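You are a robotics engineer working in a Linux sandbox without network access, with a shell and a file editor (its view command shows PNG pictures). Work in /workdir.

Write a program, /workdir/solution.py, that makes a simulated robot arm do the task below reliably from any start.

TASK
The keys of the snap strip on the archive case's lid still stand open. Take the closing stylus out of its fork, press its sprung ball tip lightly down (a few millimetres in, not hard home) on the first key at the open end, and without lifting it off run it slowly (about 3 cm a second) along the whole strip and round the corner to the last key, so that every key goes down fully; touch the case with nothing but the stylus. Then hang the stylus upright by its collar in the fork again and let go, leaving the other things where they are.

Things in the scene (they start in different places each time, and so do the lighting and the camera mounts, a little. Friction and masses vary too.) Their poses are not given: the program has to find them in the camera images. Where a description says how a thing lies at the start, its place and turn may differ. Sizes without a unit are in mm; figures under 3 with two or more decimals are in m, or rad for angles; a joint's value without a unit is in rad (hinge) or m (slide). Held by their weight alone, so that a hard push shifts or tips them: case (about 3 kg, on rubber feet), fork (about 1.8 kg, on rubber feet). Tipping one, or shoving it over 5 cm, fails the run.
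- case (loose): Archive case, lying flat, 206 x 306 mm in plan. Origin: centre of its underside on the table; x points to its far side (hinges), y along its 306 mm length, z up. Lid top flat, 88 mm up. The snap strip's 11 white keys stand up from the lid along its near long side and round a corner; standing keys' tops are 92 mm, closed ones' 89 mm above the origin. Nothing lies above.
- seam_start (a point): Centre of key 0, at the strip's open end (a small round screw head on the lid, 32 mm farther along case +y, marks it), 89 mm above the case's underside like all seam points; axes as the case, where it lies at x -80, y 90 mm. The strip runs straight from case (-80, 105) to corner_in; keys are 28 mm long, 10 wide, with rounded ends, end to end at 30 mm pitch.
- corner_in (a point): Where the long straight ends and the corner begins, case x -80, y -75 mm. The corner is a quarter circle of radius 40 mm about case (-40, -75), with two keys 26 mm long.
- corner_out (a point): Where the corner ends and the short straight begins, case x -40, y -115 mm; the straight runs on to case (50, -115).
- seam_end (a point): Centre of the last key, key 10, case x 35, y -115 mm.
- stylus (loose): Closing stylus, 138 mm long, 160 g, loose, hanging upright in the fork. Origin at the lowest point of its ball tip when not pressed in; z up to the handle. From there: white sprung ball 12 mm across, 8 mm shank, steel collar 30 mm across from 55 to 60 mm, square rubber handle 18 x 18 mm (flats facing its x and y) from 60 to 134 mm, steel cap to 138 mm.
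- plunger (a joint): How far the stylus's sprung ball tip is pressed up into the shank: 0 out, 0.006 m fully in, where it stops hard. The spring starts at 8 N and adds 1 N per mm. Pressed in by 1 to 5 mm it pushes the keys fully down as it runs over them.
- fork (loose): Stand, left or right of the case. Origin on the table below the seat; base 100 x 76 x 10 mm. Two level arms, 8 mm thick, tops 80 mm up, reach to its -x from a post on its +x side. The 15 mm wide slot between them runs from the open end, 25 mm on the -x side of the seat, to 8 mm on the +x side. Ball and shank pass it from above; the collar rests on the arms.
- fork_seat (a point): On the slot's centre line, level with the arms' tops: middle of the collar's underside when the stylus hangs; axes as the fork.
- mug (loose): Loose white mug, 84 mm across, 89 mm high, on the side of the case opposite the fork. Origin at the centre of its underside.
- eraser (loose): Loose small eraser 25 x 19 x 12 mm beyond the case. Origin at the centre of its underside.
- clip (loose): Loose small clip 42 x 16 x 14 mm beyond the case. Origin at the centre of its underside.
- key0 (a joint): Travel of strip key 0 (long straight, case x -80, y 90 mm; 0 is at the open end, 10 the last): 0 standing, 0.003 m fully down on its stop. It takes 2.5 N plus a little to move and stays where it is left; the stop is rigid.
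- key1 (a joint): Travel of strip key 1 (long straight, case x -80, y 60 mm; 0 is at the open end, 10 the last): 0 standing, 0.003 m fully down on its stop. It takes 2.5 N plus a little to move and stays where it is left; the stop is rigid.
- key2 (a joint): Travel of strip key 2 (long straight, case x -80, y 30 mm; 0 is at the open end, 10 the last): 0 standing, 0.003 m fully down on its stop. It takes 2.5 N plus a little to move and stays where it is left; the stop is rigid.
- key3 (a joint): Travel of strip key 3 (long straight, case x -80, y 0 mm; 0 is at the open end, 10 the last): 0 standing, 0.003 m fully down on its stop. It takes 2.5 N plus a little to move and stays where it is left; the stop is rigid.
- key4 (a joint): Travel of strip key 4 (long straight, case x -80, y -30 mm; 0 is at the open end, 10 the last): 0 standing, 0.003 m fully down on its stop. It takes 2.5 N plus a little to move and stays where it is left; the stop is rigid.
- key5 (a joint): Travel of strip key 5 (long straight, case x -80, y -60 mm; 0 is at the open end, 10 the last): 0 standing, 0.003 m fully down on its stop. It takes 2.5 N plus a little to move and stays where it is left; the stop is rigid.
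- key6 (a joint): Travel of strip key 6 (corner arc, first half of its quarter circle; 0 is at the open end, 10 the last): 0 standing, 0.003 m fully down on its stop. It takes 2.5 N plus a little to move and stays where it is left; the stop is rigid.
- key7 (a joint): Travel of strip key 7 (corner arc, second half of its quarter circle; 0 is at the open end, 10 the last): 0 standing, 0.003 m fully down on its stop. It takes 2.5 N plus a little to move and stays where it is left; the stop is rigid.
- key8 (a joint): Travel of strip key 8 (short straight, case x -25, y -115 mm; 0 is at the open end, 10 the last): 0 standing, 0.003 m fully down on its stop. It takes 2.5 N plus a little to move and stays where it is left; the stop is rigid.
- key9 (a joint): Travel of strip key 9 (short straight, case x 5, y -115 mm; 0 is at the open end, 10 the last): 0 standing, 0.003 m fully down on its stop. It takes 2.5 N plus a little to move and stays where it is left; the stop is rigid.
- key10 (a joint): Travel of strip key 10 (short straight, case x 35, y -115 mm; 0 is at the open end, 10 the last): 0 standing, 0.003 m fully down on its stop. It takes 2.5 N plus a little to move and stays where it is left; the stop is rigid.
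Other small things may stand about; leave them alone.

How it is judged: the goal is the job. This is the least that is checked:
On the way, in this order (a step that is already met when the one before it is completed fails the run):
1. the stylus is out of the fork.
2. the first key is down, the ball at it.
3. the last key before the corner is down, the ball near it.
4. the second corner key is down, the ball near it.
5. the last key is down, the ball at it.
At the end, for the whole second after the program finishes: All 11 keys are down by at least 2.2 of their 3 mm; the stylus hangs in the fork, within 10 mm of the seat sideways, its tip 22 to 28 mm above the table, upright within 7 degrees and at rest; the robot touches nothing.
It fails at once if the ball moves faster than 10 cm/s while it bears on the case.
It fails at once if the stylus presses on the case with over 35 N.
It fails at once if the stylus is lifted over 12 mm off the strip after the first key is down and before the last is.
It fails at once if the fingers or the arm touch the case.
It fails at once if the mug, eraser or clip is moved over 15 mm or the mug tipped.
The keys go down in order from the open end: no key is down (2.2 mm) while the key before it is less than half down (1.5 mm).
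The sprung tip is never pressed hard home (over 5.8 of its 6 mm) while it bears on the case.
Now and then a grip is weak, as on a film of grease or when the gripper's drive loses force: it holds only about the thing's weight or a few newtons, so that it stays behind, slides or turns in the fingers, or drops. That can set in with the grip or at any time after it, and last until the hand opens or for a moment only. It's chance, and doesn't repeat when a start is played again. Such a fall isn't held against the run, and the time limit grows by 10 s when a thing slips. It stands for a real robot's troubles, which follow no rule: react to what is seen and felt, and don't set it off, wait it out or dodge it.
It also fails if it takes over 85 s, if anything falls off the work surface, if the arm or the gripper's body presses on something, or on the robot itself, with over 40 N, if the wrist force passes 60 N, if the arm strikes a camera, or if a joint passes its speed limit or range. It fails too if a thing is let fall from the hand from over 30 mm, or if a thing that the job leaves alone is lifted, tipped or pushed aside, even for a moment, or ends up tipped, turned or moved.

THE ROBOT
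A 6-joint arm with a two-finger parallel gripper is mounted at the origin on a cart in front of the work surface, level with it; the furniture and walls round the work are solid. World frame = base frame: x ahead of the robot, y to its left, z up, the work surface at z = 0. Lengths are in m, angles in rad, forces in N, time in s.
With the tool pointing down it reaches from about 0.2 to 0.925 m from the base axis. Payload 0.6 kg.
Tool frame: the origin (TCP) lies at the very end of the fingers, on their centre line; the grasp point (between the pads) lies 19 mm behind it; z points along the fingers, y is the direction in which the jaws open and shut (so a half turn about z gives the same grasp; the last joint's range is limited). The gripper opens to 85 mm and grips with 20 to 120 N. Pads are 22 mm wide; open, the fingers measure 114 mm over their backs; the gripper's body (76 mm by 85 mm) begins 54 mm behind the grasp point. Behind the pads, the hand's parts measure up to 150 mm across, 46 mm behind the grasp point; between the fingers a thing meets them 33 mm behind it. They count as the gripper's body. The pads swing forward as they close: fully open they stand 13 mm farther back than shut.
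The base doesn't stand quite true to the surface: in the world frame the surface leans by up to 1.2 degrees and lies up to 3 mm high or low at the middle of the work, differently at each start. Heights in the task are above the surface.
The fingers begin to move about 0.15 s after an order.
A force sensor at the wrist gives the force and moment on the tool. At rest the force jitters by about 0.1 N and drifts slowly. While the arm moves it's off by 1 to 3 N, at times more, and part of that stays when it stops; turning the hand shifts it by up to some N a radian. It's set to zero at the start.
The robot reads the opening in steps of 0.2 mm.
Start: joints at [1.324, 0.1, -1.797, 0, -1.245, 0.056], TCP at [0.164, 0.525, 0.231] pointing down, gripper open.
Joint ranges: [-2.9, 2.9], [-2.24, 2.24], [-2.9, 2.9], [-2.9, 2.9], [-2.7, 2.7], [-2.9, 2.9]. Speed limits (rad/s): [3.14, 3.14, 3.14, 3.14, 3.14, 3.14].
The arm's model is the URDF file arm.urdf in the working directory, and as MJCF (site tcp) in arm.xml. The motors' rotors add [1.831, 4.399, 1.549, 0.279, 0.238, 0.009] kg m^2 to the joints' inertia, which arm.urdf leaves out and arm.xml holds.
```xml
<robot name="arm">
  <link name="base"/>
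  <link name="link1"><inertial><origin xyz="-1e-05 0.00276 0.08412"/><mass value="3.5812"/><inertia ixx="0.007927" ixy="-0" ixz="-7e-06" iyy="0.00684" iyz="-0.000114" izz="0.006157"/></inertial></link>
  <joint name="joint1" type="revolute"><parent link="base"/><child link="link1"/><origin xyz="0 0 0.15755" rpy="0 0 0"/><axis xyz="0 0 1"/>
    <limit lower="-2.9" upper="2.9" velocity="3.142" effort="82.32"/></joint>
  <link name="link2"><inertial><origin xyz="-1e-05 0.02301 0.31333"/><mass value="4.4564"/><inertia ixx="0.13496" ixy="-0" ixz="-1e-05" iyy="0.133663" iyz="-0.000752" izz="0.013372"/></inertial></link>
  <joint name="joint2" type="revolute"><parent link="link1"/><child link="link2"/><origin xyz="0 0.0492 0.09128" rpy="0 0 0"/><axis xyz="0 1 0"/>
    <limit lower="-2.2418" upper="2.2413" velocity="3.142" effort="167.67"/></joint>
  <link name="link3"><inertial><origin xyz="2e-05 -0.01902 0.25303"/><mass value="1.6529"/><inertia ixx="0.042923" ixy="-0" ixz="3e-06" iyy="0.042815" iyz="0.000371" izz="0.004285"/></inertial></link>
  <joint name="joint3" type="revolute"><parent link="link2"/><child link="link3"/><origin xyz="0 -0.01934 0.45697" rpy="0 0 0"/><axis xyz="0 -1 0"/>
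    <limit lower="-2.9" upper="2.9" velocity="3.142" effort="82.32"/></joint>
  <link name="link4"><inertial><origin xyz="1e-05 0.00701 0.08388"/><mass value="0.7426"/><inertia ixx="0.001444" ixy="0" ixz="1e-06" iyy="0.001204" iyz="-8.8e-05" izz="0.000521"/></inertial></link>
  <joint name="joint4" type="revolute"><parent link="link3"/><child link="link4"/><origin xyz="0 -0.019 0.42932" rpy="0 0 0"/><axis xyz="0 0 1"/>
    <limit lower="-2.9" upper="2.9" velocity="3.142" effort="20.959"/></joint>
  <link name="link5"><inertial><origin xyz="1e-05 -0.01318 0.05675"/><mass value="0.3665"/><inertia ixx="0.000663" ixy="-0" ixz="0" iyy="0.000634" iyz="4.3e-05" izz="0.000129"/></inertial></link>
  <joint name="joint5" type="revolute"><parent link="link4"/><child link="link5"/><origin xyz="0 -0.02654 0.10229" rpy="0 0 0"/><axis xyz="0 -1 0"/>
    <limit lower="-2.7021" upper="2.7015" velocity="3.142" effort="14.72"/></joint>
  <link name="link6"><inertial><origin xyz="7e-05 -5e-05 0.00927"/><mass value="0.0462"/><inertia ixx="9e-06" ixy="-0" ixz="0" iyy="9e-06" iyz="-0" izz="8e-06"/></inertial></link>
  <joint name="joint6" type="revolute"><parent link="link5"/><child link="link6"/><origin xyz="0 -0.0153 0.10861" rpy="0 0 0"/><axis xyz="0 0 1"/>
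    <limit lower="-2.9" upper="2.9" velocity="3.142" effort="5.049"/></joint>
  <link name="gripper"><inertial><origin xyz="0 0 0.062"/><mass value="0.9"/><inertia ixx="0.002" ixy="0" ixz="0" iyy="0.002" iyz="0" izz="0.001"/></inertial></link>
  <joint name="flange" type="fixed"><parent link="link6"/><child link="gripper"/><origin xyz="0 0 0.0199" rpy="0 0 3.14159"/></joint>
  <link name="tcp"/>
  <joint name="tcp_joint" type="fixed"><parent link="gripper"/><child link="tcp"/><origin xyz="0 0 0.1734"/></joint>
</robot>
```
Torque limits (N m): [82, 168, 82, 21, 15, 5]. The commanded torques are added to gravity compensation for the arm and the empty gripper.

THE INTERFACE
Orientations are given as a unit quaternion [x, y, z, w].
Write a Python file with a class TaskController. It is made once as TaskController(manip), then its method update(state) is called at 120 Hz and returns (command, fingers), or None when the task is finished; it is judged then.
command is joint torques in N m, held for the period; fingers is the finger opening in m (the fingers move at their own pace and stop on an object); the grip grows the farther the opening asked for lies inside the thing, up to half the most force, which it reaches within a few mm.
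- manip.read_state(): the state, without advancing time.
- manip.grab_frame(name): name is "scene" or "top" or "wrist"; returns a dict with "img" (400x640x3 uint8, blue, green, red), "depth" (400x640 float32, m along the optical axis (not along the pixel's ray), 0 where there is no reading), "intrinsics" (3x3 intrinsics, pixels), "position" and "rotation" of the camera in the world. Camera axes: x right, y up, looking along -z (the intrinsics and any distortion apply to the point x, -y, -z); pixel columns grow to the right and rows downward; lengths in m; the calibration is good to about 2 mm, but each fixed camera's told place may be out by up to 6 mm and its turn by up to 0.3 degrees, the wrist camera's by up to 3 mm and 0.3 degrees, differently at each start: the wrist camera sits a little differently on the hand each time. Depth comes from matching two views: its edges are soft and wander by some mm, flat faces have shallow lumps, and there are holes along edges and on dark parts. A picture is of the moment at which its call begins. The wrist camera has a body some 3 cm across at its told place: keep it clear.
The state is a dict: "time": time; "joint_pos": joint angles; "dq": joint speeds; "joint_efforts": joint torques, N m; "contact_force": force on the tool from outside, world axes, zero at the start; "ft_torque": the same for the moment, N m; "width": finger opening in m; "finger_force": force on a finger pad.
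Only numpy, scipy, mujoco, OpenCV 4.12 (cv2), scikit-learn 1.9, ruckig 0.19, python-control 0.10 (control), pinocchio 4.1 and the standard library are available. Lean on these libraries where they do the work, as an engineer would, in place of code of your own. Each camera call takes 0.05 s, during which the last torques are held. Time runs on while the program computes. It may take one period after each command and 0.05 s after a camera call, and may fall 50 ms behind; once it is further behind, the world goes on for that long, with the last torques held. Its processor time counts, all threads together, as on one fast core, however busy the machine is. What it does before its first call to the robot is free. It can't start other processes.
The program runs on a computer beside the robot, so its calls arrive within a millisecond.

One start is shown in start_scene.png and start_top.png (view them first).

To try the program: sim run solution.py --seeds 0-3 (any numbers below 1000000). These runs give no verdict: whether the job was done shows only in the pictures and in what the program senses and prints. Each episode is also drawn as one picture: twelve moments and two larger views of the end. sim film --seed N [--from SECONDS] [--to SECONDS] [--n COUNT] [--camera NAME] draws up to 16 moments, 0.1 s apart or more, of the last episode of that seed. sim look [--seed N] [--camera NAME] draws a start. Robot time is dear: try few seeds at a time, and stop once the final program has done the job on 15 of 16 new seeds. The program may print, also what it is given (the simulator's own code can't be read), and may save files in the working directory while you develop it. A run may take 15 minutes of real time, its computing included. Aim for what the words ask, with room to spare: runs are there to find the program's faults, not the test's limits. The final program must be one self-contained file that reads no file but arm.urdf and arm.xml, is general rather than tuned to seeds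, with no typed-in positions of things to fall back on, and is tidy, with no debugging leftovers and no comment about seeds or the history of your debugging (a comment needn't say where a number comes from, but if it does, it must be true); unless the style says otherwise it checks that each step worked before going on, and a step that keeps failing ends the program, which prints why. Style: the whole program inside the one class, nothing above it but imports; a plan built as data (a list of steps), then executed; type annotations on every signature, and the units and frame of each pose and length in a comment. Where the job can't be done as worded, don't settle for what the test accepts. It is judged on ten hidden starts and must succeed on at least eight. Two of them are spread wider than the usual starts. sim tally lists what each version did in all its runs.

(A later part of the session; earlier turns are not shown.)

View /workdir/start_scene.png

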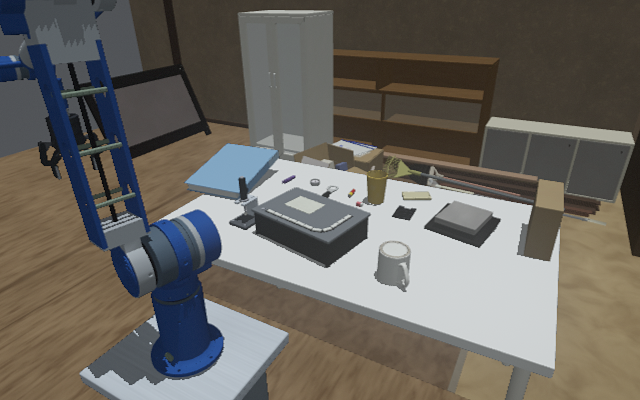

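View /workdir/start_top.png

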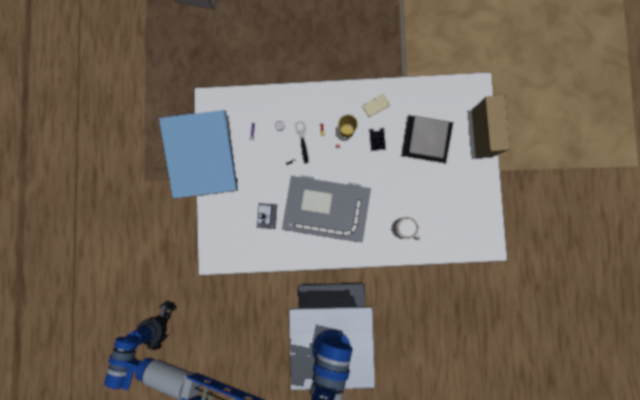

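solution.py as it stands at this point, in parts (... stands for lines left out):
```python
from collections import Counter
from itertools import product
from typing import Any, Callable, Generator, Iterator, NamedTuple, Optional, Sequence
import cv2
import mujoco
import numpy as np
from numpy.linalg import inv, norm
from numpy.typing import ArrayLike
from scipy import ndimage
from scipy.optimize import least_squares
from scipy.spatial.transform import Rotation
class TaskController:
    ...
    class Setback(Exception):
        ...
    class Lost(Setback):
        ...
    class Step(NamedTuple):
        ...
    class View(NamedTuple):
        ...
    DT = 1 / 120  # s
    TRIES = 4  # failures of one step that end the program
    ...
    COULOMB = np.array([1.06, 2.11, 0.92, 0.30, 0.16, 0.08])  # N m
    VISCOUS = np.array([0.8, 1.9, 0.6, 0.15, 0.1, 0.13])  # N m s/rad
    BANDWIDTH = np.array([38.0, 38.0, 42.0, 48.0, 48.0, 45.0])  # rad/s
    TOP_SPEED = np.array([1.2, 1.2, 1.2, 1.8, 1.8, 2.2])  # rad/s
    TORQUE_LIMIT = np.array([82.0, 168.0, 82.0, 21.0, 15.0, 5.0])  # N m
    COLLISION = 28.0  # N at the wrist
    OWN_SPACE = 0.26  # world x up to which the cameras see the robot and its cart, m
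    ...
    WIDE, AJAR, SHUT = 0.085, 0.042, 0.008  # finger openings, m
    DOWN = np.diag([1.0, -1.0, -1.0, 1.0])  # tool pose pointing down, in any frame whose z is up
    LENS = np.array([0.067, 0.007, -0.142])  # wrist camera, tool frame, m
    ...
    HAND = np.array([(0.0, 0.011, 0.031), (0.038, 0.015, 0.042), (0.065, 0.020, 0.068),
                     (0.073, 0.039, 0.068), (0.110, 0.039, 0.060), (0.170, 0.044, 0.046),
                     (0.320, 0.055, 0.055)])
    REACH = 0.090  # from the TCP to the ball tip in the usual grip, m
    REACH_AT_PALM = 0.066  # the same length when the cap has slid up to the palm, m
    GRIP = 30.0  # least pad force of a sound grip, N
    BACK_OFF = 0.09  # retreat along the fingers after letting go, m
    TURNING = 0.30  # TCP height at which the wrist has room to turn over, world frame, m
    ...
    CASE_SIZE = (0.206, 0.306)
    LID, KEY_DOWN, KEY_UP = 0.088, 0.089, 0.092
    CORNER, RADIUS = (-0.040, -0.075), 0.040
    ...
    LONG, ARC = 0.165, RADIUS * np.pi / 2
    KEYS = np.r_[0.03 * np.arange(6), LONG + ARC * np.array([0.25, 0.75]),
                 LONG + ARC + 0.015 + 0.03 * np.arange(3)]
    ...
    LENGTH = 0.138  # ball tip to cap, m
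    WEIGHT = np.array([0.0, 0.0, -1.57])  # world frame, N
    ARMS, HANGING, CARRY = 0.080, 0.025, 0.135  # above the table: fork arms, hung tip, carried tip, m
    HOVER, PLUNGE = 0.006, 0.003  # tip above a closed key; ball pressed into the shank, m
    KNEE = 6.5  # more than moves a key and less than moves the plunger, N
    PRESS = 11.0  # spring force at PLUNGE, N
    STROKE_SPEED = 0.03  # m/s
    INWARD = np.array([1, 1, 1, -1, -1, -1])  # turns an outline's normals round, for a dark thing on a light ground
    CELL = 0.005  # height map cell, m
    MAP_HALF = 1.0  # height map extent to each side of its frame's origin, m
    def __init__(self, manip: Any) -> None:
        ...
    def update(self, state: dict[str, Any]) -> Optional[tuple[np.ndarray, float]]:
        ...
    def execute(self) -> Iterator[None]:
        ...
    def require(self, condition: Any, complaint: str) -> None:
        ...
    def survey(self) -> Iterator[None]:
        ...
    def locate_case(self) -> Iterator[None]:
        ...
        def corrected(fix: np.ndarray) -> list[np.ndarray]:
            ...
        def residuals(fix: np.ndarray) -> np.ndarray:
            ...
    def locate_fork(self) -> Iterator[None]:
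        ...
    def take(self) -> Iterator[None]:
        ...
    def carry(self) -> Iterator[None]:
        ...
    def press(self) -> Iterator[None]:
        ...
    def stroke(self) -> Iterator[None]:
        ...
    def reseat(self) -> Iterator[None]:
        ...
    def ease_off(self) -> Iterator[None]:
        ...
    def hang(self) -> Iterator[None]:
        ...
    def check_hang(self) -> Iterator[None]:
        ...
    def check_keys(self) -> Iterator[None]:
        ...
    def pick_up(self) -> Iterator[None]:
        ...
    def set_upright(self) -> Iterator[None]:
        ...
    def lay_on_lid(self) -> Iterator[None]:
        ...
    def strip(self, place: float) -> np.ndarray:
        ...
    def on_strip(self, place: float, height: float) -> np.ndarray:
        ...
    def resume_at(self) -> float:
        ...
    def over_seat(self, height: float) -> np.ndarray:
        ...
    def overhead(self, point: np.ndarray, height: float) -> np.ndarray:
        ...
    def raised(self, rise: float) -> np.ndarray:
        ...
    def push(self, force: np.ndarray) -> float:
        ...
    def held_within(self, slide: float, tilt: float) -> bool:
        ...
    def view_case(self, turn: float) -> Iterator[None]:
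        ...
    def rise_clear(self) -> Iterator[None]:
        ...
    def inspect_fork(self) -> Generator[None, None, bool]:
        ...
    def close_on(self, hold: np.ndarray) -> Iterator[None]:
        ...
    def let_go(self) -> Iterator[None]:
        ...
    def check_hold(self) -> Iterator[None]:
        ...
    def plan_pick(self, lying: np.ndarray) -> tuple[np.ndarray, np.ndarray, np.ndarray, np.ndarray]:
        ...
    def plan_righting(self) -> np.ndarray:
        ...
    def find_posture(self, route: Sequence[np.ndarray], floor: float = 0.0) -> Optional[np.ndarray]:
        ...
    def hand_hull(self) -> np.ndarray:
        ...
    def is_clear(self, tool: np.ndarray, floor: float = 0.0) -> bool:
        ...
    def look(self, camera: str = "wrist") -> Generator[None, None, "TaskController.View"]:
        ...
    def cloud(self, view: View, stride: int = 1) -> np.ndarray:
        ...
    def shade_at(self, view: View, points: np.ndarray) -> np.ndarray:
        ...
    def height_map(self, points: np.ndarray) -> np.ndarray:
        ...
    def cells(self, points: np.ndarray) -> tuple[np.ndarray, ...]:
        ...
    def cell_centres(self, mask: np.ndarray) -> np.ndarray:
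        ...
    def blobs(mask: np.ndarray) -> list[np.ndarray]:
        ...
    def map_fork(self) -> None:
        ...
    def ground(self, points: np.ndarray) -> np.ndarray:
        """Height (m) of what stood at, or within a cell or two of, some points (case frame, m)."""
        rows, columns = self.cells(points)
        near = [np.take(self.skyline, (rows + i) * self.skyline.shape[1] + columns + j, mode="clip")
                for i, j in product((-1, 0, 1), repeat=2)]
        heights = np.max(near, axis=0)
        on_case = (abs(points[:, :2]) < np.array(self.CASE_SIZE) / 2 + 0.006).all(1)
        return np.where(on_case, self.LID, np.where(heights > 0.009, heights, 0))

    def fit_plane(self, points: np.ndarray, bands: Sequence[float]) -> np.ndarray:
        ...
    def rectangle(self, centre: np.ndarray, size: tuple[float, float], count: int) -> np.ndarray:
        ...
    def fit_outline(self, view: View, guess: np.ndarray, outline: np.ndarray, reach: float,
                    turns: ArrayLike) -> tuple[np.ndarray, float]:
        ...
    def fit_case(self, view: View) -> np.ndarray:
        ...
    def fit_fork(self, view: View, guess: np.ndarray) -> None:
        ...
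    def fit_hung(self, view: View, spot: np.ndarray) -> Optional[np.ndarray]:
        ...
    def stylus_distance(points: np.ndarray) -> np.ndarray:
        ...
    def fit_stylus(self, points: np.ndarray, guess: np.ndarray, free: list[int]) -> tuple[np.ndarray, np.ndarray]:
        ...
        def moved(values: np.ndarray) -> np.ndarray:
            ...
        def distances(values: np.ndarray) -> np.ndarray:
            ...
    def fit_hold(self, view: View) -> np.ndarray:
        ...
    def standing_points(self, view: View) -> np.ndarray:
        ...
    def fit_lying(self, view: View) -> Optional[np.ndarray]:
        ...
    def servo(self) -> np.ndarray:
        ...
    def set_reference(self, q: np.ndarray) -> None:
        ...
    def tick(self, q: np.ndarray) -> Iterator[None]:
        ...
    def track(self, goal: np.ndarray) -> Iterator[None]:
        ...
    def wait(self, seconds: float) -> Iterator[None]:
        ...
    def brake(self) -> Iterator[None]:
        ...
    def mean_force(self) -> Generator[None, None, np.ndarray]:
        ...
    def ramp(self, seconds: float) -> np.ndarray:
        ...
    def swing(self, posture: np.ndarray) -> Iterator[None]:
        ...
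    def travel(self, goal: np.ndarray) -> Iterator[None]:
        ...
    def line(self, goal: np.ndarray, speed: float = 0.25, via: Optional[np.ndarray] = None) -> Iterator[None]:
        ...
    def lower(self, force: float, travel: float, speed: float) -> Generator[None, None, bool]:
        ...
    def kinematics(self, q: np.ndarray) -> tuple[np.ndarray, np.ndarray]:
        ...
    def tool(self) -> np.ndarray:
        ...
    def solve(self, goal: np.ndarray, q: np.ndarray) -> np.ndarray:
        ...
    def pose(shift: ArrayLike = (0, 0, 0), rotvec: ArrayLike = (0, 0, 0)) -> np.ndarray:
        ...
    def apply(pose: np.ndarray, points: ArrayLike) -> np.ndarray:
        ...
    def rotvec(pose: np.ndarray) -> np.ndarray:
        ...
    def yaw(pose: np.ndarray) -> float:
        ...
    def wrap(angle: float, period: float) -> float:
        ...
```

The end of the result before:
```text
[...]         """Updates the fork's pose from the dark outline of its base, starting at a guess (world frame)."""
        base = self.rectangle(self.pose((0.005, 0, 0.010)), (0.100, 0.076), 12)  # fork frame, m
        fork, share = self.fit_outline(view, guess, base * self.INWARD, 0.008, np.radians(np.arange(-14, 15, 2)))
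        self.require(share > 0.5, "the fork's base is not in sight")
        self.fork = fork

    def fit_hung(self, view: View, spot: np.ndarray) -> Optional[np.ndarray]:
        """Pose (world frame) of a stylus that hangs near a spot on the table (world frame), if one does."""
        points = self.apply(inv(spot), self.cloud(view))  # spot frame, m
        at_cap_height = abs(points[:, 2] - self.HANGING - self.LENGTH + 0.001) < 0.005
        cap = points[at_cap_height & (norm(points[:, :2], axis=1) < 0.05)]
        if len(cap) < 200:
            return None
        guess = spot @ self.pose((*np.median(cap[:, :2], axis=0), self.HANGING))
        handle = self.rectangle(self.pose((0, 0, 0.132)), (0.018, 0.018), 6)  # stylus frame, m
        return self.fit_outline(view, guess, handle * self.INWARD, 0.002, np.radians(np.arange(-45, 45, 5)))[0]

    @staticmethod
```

```bash
cd /workdir; sed -i 's/at, or within a cell or two of, some points/at, or within a cell of, some points/' solution.py; python dev/mk.py dback ease_off 1.7 0 0.4;  sim run dev/t_dback.py --seeds 1; sim run solution.py --seeds 1000-1003
```

```text
seed 1: ran (47.44 s, 0.49 s of it while the program computed)
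  peaks (forces smoothed over 0.04 s; joint_speed as a share of its limit): {'wrist_N': 11.26, 'joint_speed': 0.66}
  printed:
    26.6 s, hang: the stylus has left the fingers
    Keys down by (mm): 3.0 3.2 3.0 3.2 2.7 3.0 3.0 2.9 2.8 2.9 3.0
    Done at 45.9 s: all keys are down and the stylus hangs in the fork.
    data/dback_216735859.pkl survey@0.0 locate_case@0.1 locate_fork@4.5 take@6.0 [0.2 90.7 -0.1] [-0.2 90.5 0.1] carry@9.7 [-0.0 90.5 0.0] press@11.0 stroke@13.8 ease_off@24.3 [-0.1 90.5 0.1] hang@24.9 pick_up@27.0 set_upright@33.7 [64.9 61.5 -48.3] hang@36.4 [65.4 61.2 -48.6] [65.7 60.9 -48.9] check_hang@42.4 check_keys@44.5
seed 1 drawn, picture: /workdir/pics/film_37_1.png
1 run
seed 1000: ran (38.85 s, 0.43 s of it while the program computed)
  peaks (forces smoothed over 0.04 s; joint_speed as a share of its limit): {'wrist_N': 11.22, 'joint_speed': 0.65}
  printed:
    Keys down by (mm): 3.0 3.1 3.1 3.2 3.1 3.1 3.0 3.0 3.1 3.0 3.0
    Done at 37.3 s: all keys are down and the stylus hangs in the fork.
seed 1001: ran (39.1 s, 0.45 s of it while the program computed)
  peaks (forces smoothed over 0.04 s; joint_speed as a share of its limit): {'wrist_N': 11.19, 'joint_speed': 0.65}
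  printed:
    Keys down by (mm): 3.4 2.8 2.9 3.4 2.9 3.2 3.1 3.1 3.3 3.1 3.0
    Done at 37.6 s: all keys are down and the stylus hangs in the fork.
seed 1002: ran (36.13 s, 0.44 s of it while the program computed)
  peaks (forces smoothed over 0.04 s; joint_speed as a share of its limit): {'wrist_N': 11.29, 'joint_speed': 0.65}
  printed:
    Keys down by (mm): 2.8 3.0 3.3 2.9 3.1 2.8 3.0 3.2 3.1 3.2 3.1
    Done at 34.6 s: all keys are down and the stylus hangs in the fork.
seed 1003: ran (38.02 s, 0.48 s of it while the program computed)
  peaks (forces smoothed over 0.04 s; joint_speed as a share of its limit): {'wrist_N': 11.23, 'joint_speed': 0.65}
  printed:
    Keys down by (mm): 2.9 3.3 2.9 3.1 2.9 3.3 3.0 3.3 2.8 3.2 3.1
    Done at 36.5 s: all keys are down and the stylus hangs in the fork.
seed 1000 drawn, picture: /workdir/pics/film_41_1000.png
seed 1001 drawn, picture: /workdir/pics/film_41_1001.png
seed 1002 drawn, picture: /workdir/pics/film_41_1002.png
seed 1003 drawn, picture: /workdir/pics/film_41_1003.png
4 run
```

```bash
cd /workdir; sim run solution.py --seeds 1004-1009
```

View /workdir/pics/film_41_1001.png

```text
seed 1004: ran (37.13 s, 0.52 s of it while the program computed)
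  peaks (forces smoothed over 0.04 s; joint_speed as a share of its limit): {'wrist_N': 11.3, 'joint_speed': 0.65}
  printed:
    Keys down by (mm): 3.1 3.1 3.4 3.2 2.9 3.1 3.0 3.2 3.2 2.7 3.1
    Done at 35.6 s: all keys are down and the stylus hangs in the fork.
seed 1005: ran (36.83 s, 0.41 s of it while the program computed)
  peaks (forces smoothed over 0.04 s; joint_speed as a share of its limit): {'wrist_N': 10.94, 'joint_speed': 0.65}
  printed:
    Keys down by (mm): 2.8 2.8 3.1 3.0 3.0 3.0 3.1 3.2 2.8 3.0 3.2
    Done at 35.3 s: all keys are down and the stylus hangs in the fork.
seed 1006: ran (37.66 s, 0.47 s of it while the program computed)
  peaks (forces smoothed over 0.04 s; joint_speed as a share of its limit): {'wrist_N': 10.9, 'joint_speed': 0.65}
  printed:
    Keys down by (mm): 3.1 2.9 3.0 3.1 2.9 3.2 3.2 3.0 3.1 2.8 3.0
    Done at 36.2 s: all keys are down and the stylus hangs in the fork.
seed 1007: ran (36.69 s, 0.43 s of it while the program computed)
  peaks (forces smoothed over 0.04 s; joint_speed as a share of its limit): {'wrist_N': 11.04, 'joint_speed': 0.65}
  printed:
    Keys down by (mm): 3.0 3.1 3.0 3.0 2.9 2.9 2.9 3.0 2.9 3.1 3.1
    Done at 35.2 s: all keys are down and the stylus hangs in the fork.
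seed 1008: ran (38.12 s, 0.4 s of it while the program computed)
  peaks (forces smoothed over 0.04 s; joint_speed as a share of its limit): {'wrist_N': 10.72, 'joint_speed': 0.65}
  printed:
    Keys down by (mm): 2.9 2.9 3.0 2.8 3.1 3.0 3.3 3.0 3.2 2.9 3.0
    Done at 36.6 s: all keys are down and the stylus hangs in the fork.
seed 1009: ran (36.4 s, 0.44 s of it while the program computed)
  peaks (forces smoothed over 0.04 s; joint_speed as a share of its limit): {'wrist_N': 10.83, 'joint_speed': 0.65}
  printed:
    Keys down by (mm): 3.1 3.1 3.1 2.9 3.2 2.8 3.0 3.1 3.2 3.0 3.2
    Done at 34.9 s: all keys are down and the stylus hangs in the fork.
seed 1004 drawn, picture: /workdir/pics/film_47_1004.png
seed 1005 drawn, picture: /workdir/pics/film_47_1005.png
seed 1006 drawn, picture: /workdir/pics/film_47_1006.png
seed 1007 drawn, picture: /workdir/pics/film_47_1007.png
seed 1008 drawn, picture: /workdir/pics/film_47_1008.png
seed 1009 drawn, picture: /workdir/pics/film_47_1009.png
6 run
```

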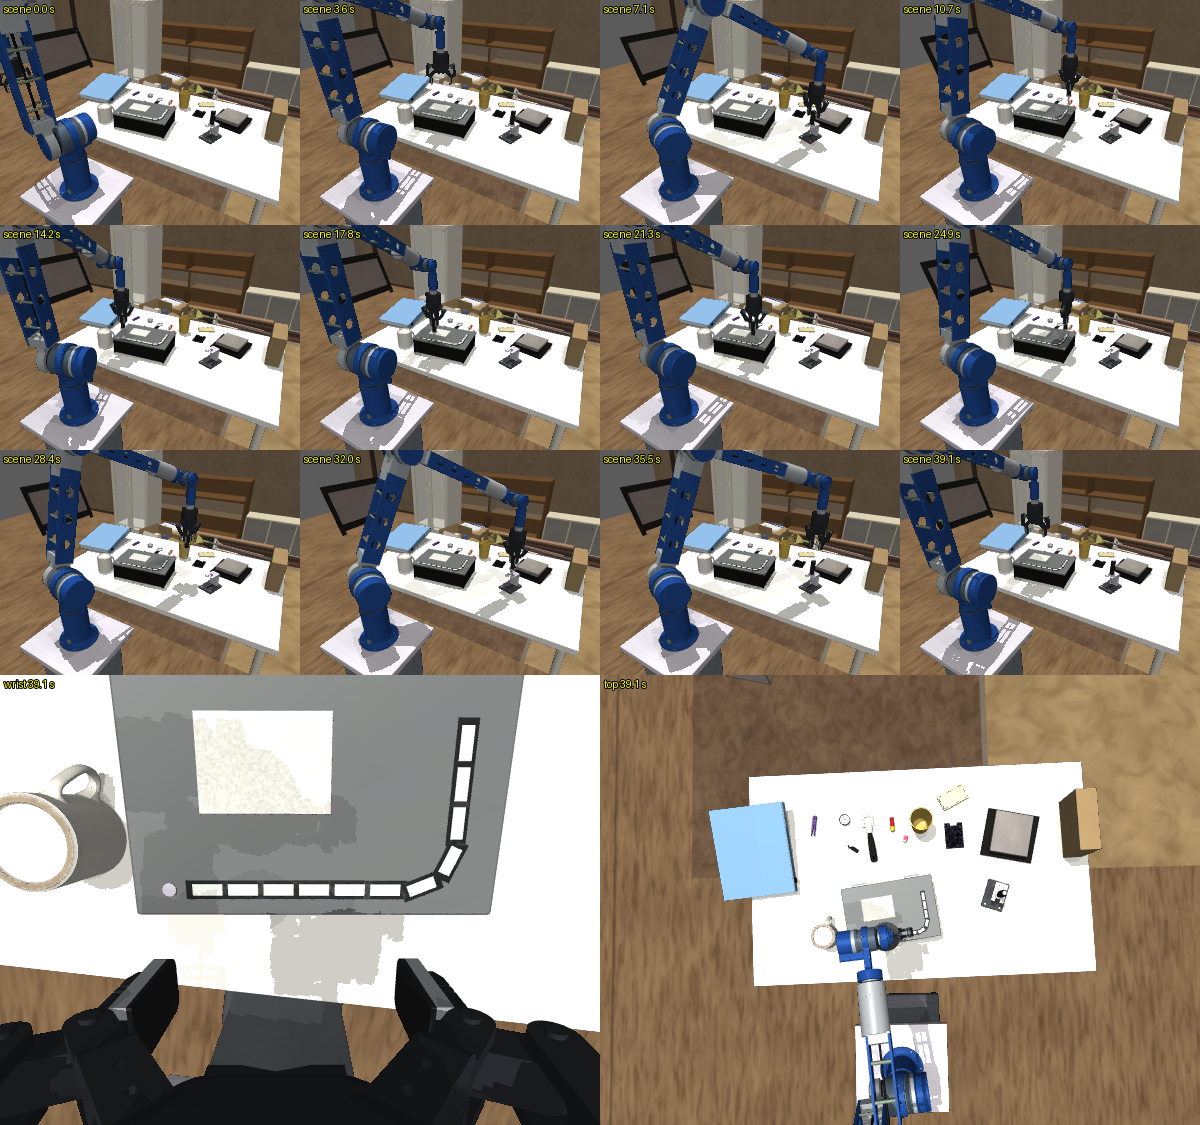

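```bash
cd /workdir; sim run solution.py --seeds 1010-1015; sim tally | tail -30; python - <<'E'
import ast,cv2,glob,numpy as np
t=ast.parse(open('solution.py').read())
print([type(n).__name__ for n in t.body])
print('unannotated:',[f.name for f in ast.walk(t) if isinstance(f,ast.FunctionDef) and (f.returns is None or any(a.annotation is None and a.arg!='self' for a in f.args.args))])
T=[]
for s in range(1000,1016):
    I=cv2.imread(sorted(glob.glob(f'pics/film_*_{s}.png'))[-1]); T.append(np.hstack([cv2.resize(I[y+70:y+190,x+80:x+290],None,fx=1.45,fy=1.45) for x,y in ((0,0),(900,450))]))
cv2.imwrite('m0.png',cv2.resize(np.vstack([np.hstack(T[i:i+2]) for i in range(0,16,2)]),None,fx=1.2,fy=1.2))
E
```

View /workdir/m0.png

```text
seed 1010: ran (37.52 s, 0.42 s of it while the program computed)
  peaks (forces smoothed over 0.04 s; joint_speed as a share of its limit): {'wrist_N': 11.49, 'joint_speed': 0.65}
  printed:
    Keys down by (mm): 3.1 2.9 3.0 2.9 3.1 3.0 2.8 3.0 3.1 3.0 3.1
    Done at 36.0 s: all keys are down and the stylus hangs in the fork.
seed 1011: ran (37.3 s, 0.43 s of it while the program computed)
  peaks (forces smoothed over 0.04 s; joint_speed as a share of its limit): {'wrist_N': 11.06, 'joint_speed': 0.65}
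  printed:
    Keys down by (mm): 3.0 3.0 2.8 2.8 3.1 3.0 3.2 3.1 3.1 3.0 3.0
    Done at 35.8 s: all keys are down and the stylus hangs in the fork.
seed 1012: ran (36.28 s, 0.48 s of it while the program computed)
  peaks (forces smoothed over 0.04 s; joint_speed as a share of its limit): {'wrist_N': 10.82, 'joint_speed': 0.65}
  printed:
    Keys down by (mm): 2.8 3.1 3.1 3.1 3.3 3.0 3.2 3.0 2.9 3.2 3.0
    Done at 34.8 s: all keys are down and the stylus hangs in the fork.
seed 1013: ran (38.1 s, 0.52 s of it while the program computed)
  peaks (forces smoothed over 0.04 s; joint_speed as a share of its limit): {'wrist_N': 11.03, 'joint_speed': 0.65}
  printed:
    Keys down by (mm): 3.1 3.2 3.0 3.1 3.0 3.1 2.9 2.9 3.1 3.0 3.1
    Done at 36.6 s: all keys are down and the stylus hangs in the fork.
seed 1014: ran (36.42 s, 0.43 s of it while the program computed)
  peaks (forces smoothed over 0.04 s; joint_speed as a share of its limit): {'wrist_N': 10.84, 'joint_speed': 0.65}
  printed:
    Keys down by (mm): 2.9 3.2 3.0 2.9 2.9 3.2 3.0 3.0 2.9 3.0 3.2
    Done at 34.9 s: all keys are down and the stylus hangs in the fork.
seed 1015: ran (37.48 s, 0.39 s of it while the program computed)
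  peaks (forces smoothed over 0.04 s; joint_speed as a share of its limit): {'wrist_N': 11.3, 'joint_speed': 0.65}
  printed:
    Keys down by (mm): 3.0 3.3 3.0 3.0 3.0 2.9 3.3 3.0 3.1 3.1 2.9
    Done at 36.0 s: all keys are down and the stylus hangs in the fork.
seed 1010 drawn, picture: /workdir/pics/film_53_1010.png
seed 1011 drawn, picture: /workdir/pics/film_53_1011.png
seed 1012 drawn, picture: /workdir/pics/film_53_1012.png
seed 1013 drawn, picture: /workdir/pics/film_53_1013.png
seed 1014 drawn, picture: /workdir/pics/film_53_1014.png
seed 1015 drawn, picture: /workdir/pics/film_53_1015.png
6 run
versions 1-12: 26 runs
version 13, dev/t_wpress.py: 1 runs, on seeds 22; peak wrist force 11 N, highest fall 0 mm, largest shift of a thing to be left alone 0 mm
version 14, dev/t_dlid.py: 1 runs, on seeds 22; peak wrist force 11 N, highest fall 6 mm, largest shift of a thing to be left alone 0 mm
version 15, dev/t_dback.py: 1 runs, on seeds 23; peak wrist force 11 N, highest fall 612 mm, largest shift of a thing to be left alone 0 mm
version 16, dev/t_dfork.py: 1 runs, on seeds 24; peak wrist force 11 N, highest fall 62 mm, largest shift of a thing to be left alone 0 mm
version 17, dev/t_wcorner.py: 1 runs, on seeds 25; peak wrist force 11 N, highest fall 3 mm, largest shift of a thing to be left alone 0 mm
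version 18, dev/t_dback.py: 1 runs, on seeds 20; peak wrist force 11 N, highest fall 0 mm, largest shift of a thing to be left alone 0 mm
version 19, dev/t_dlid.py: 1 runs, on seeds 5; peak wrist force 4 N, highest fall 116 mm, largest shift of a thing to be left alone 0 mm
version 20, dev/t_dlid.py: 1 runs, on seeds 5; peak wrist force 11 N, highest fall 98 mm, largest shift of a thing to be left alone 0 mm
version 21, dev/t_dback.py: 1 runs, on seeds 1; peak wrist force 11 N, highest fall 28 mm, largest shift of a thing to be left alone 0 mm
version 22, dev/t_dback.py: 1 runs, on seeds 1; peak wrist force 11 N, highest fall 0 mm, largest shift of a thing to be left alone 0 mm
version 23, dev/t_dback.py: 1 runs, on seeds 1; peak wrist force 11 N, highest fall 34 mm, largest shift of a thing to be left alone 0 mm
version 24, solution.py as it stands: 16 runs, on seeds 1000-1015; peak wrist force 12 N, highest fall 0 mm, largest shift of a thing to be left alone 0 mm
['ImportFrom', 'ImportFrom', 'ImportFrom', 'Import', 'Import', 'Import', 'ImportFrom', 'ImportFrom', 'ImportFrom', 'ImportFrom', 'ImportFrom', 'ClassDef']
unannotated: []
```

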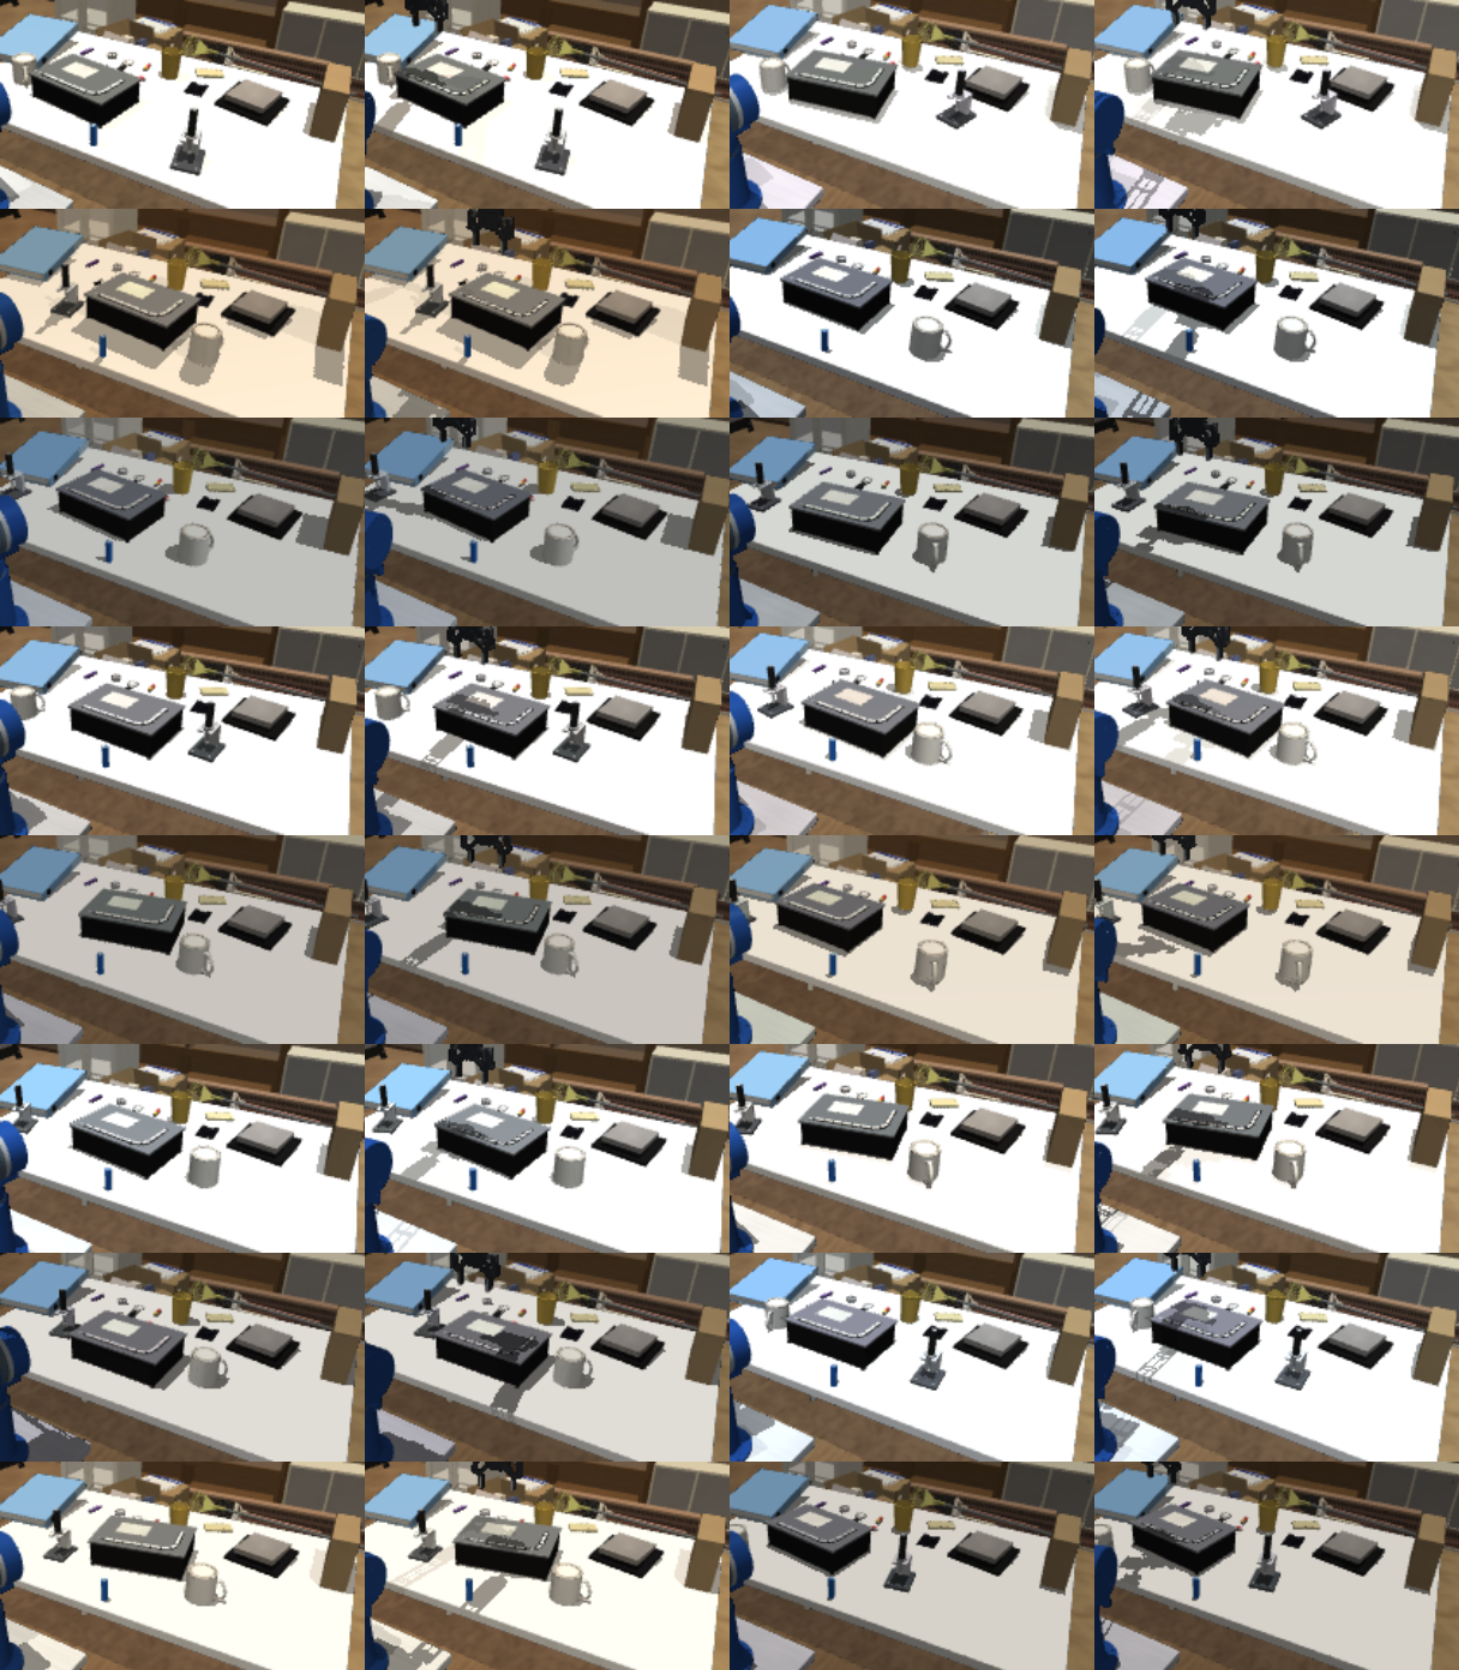

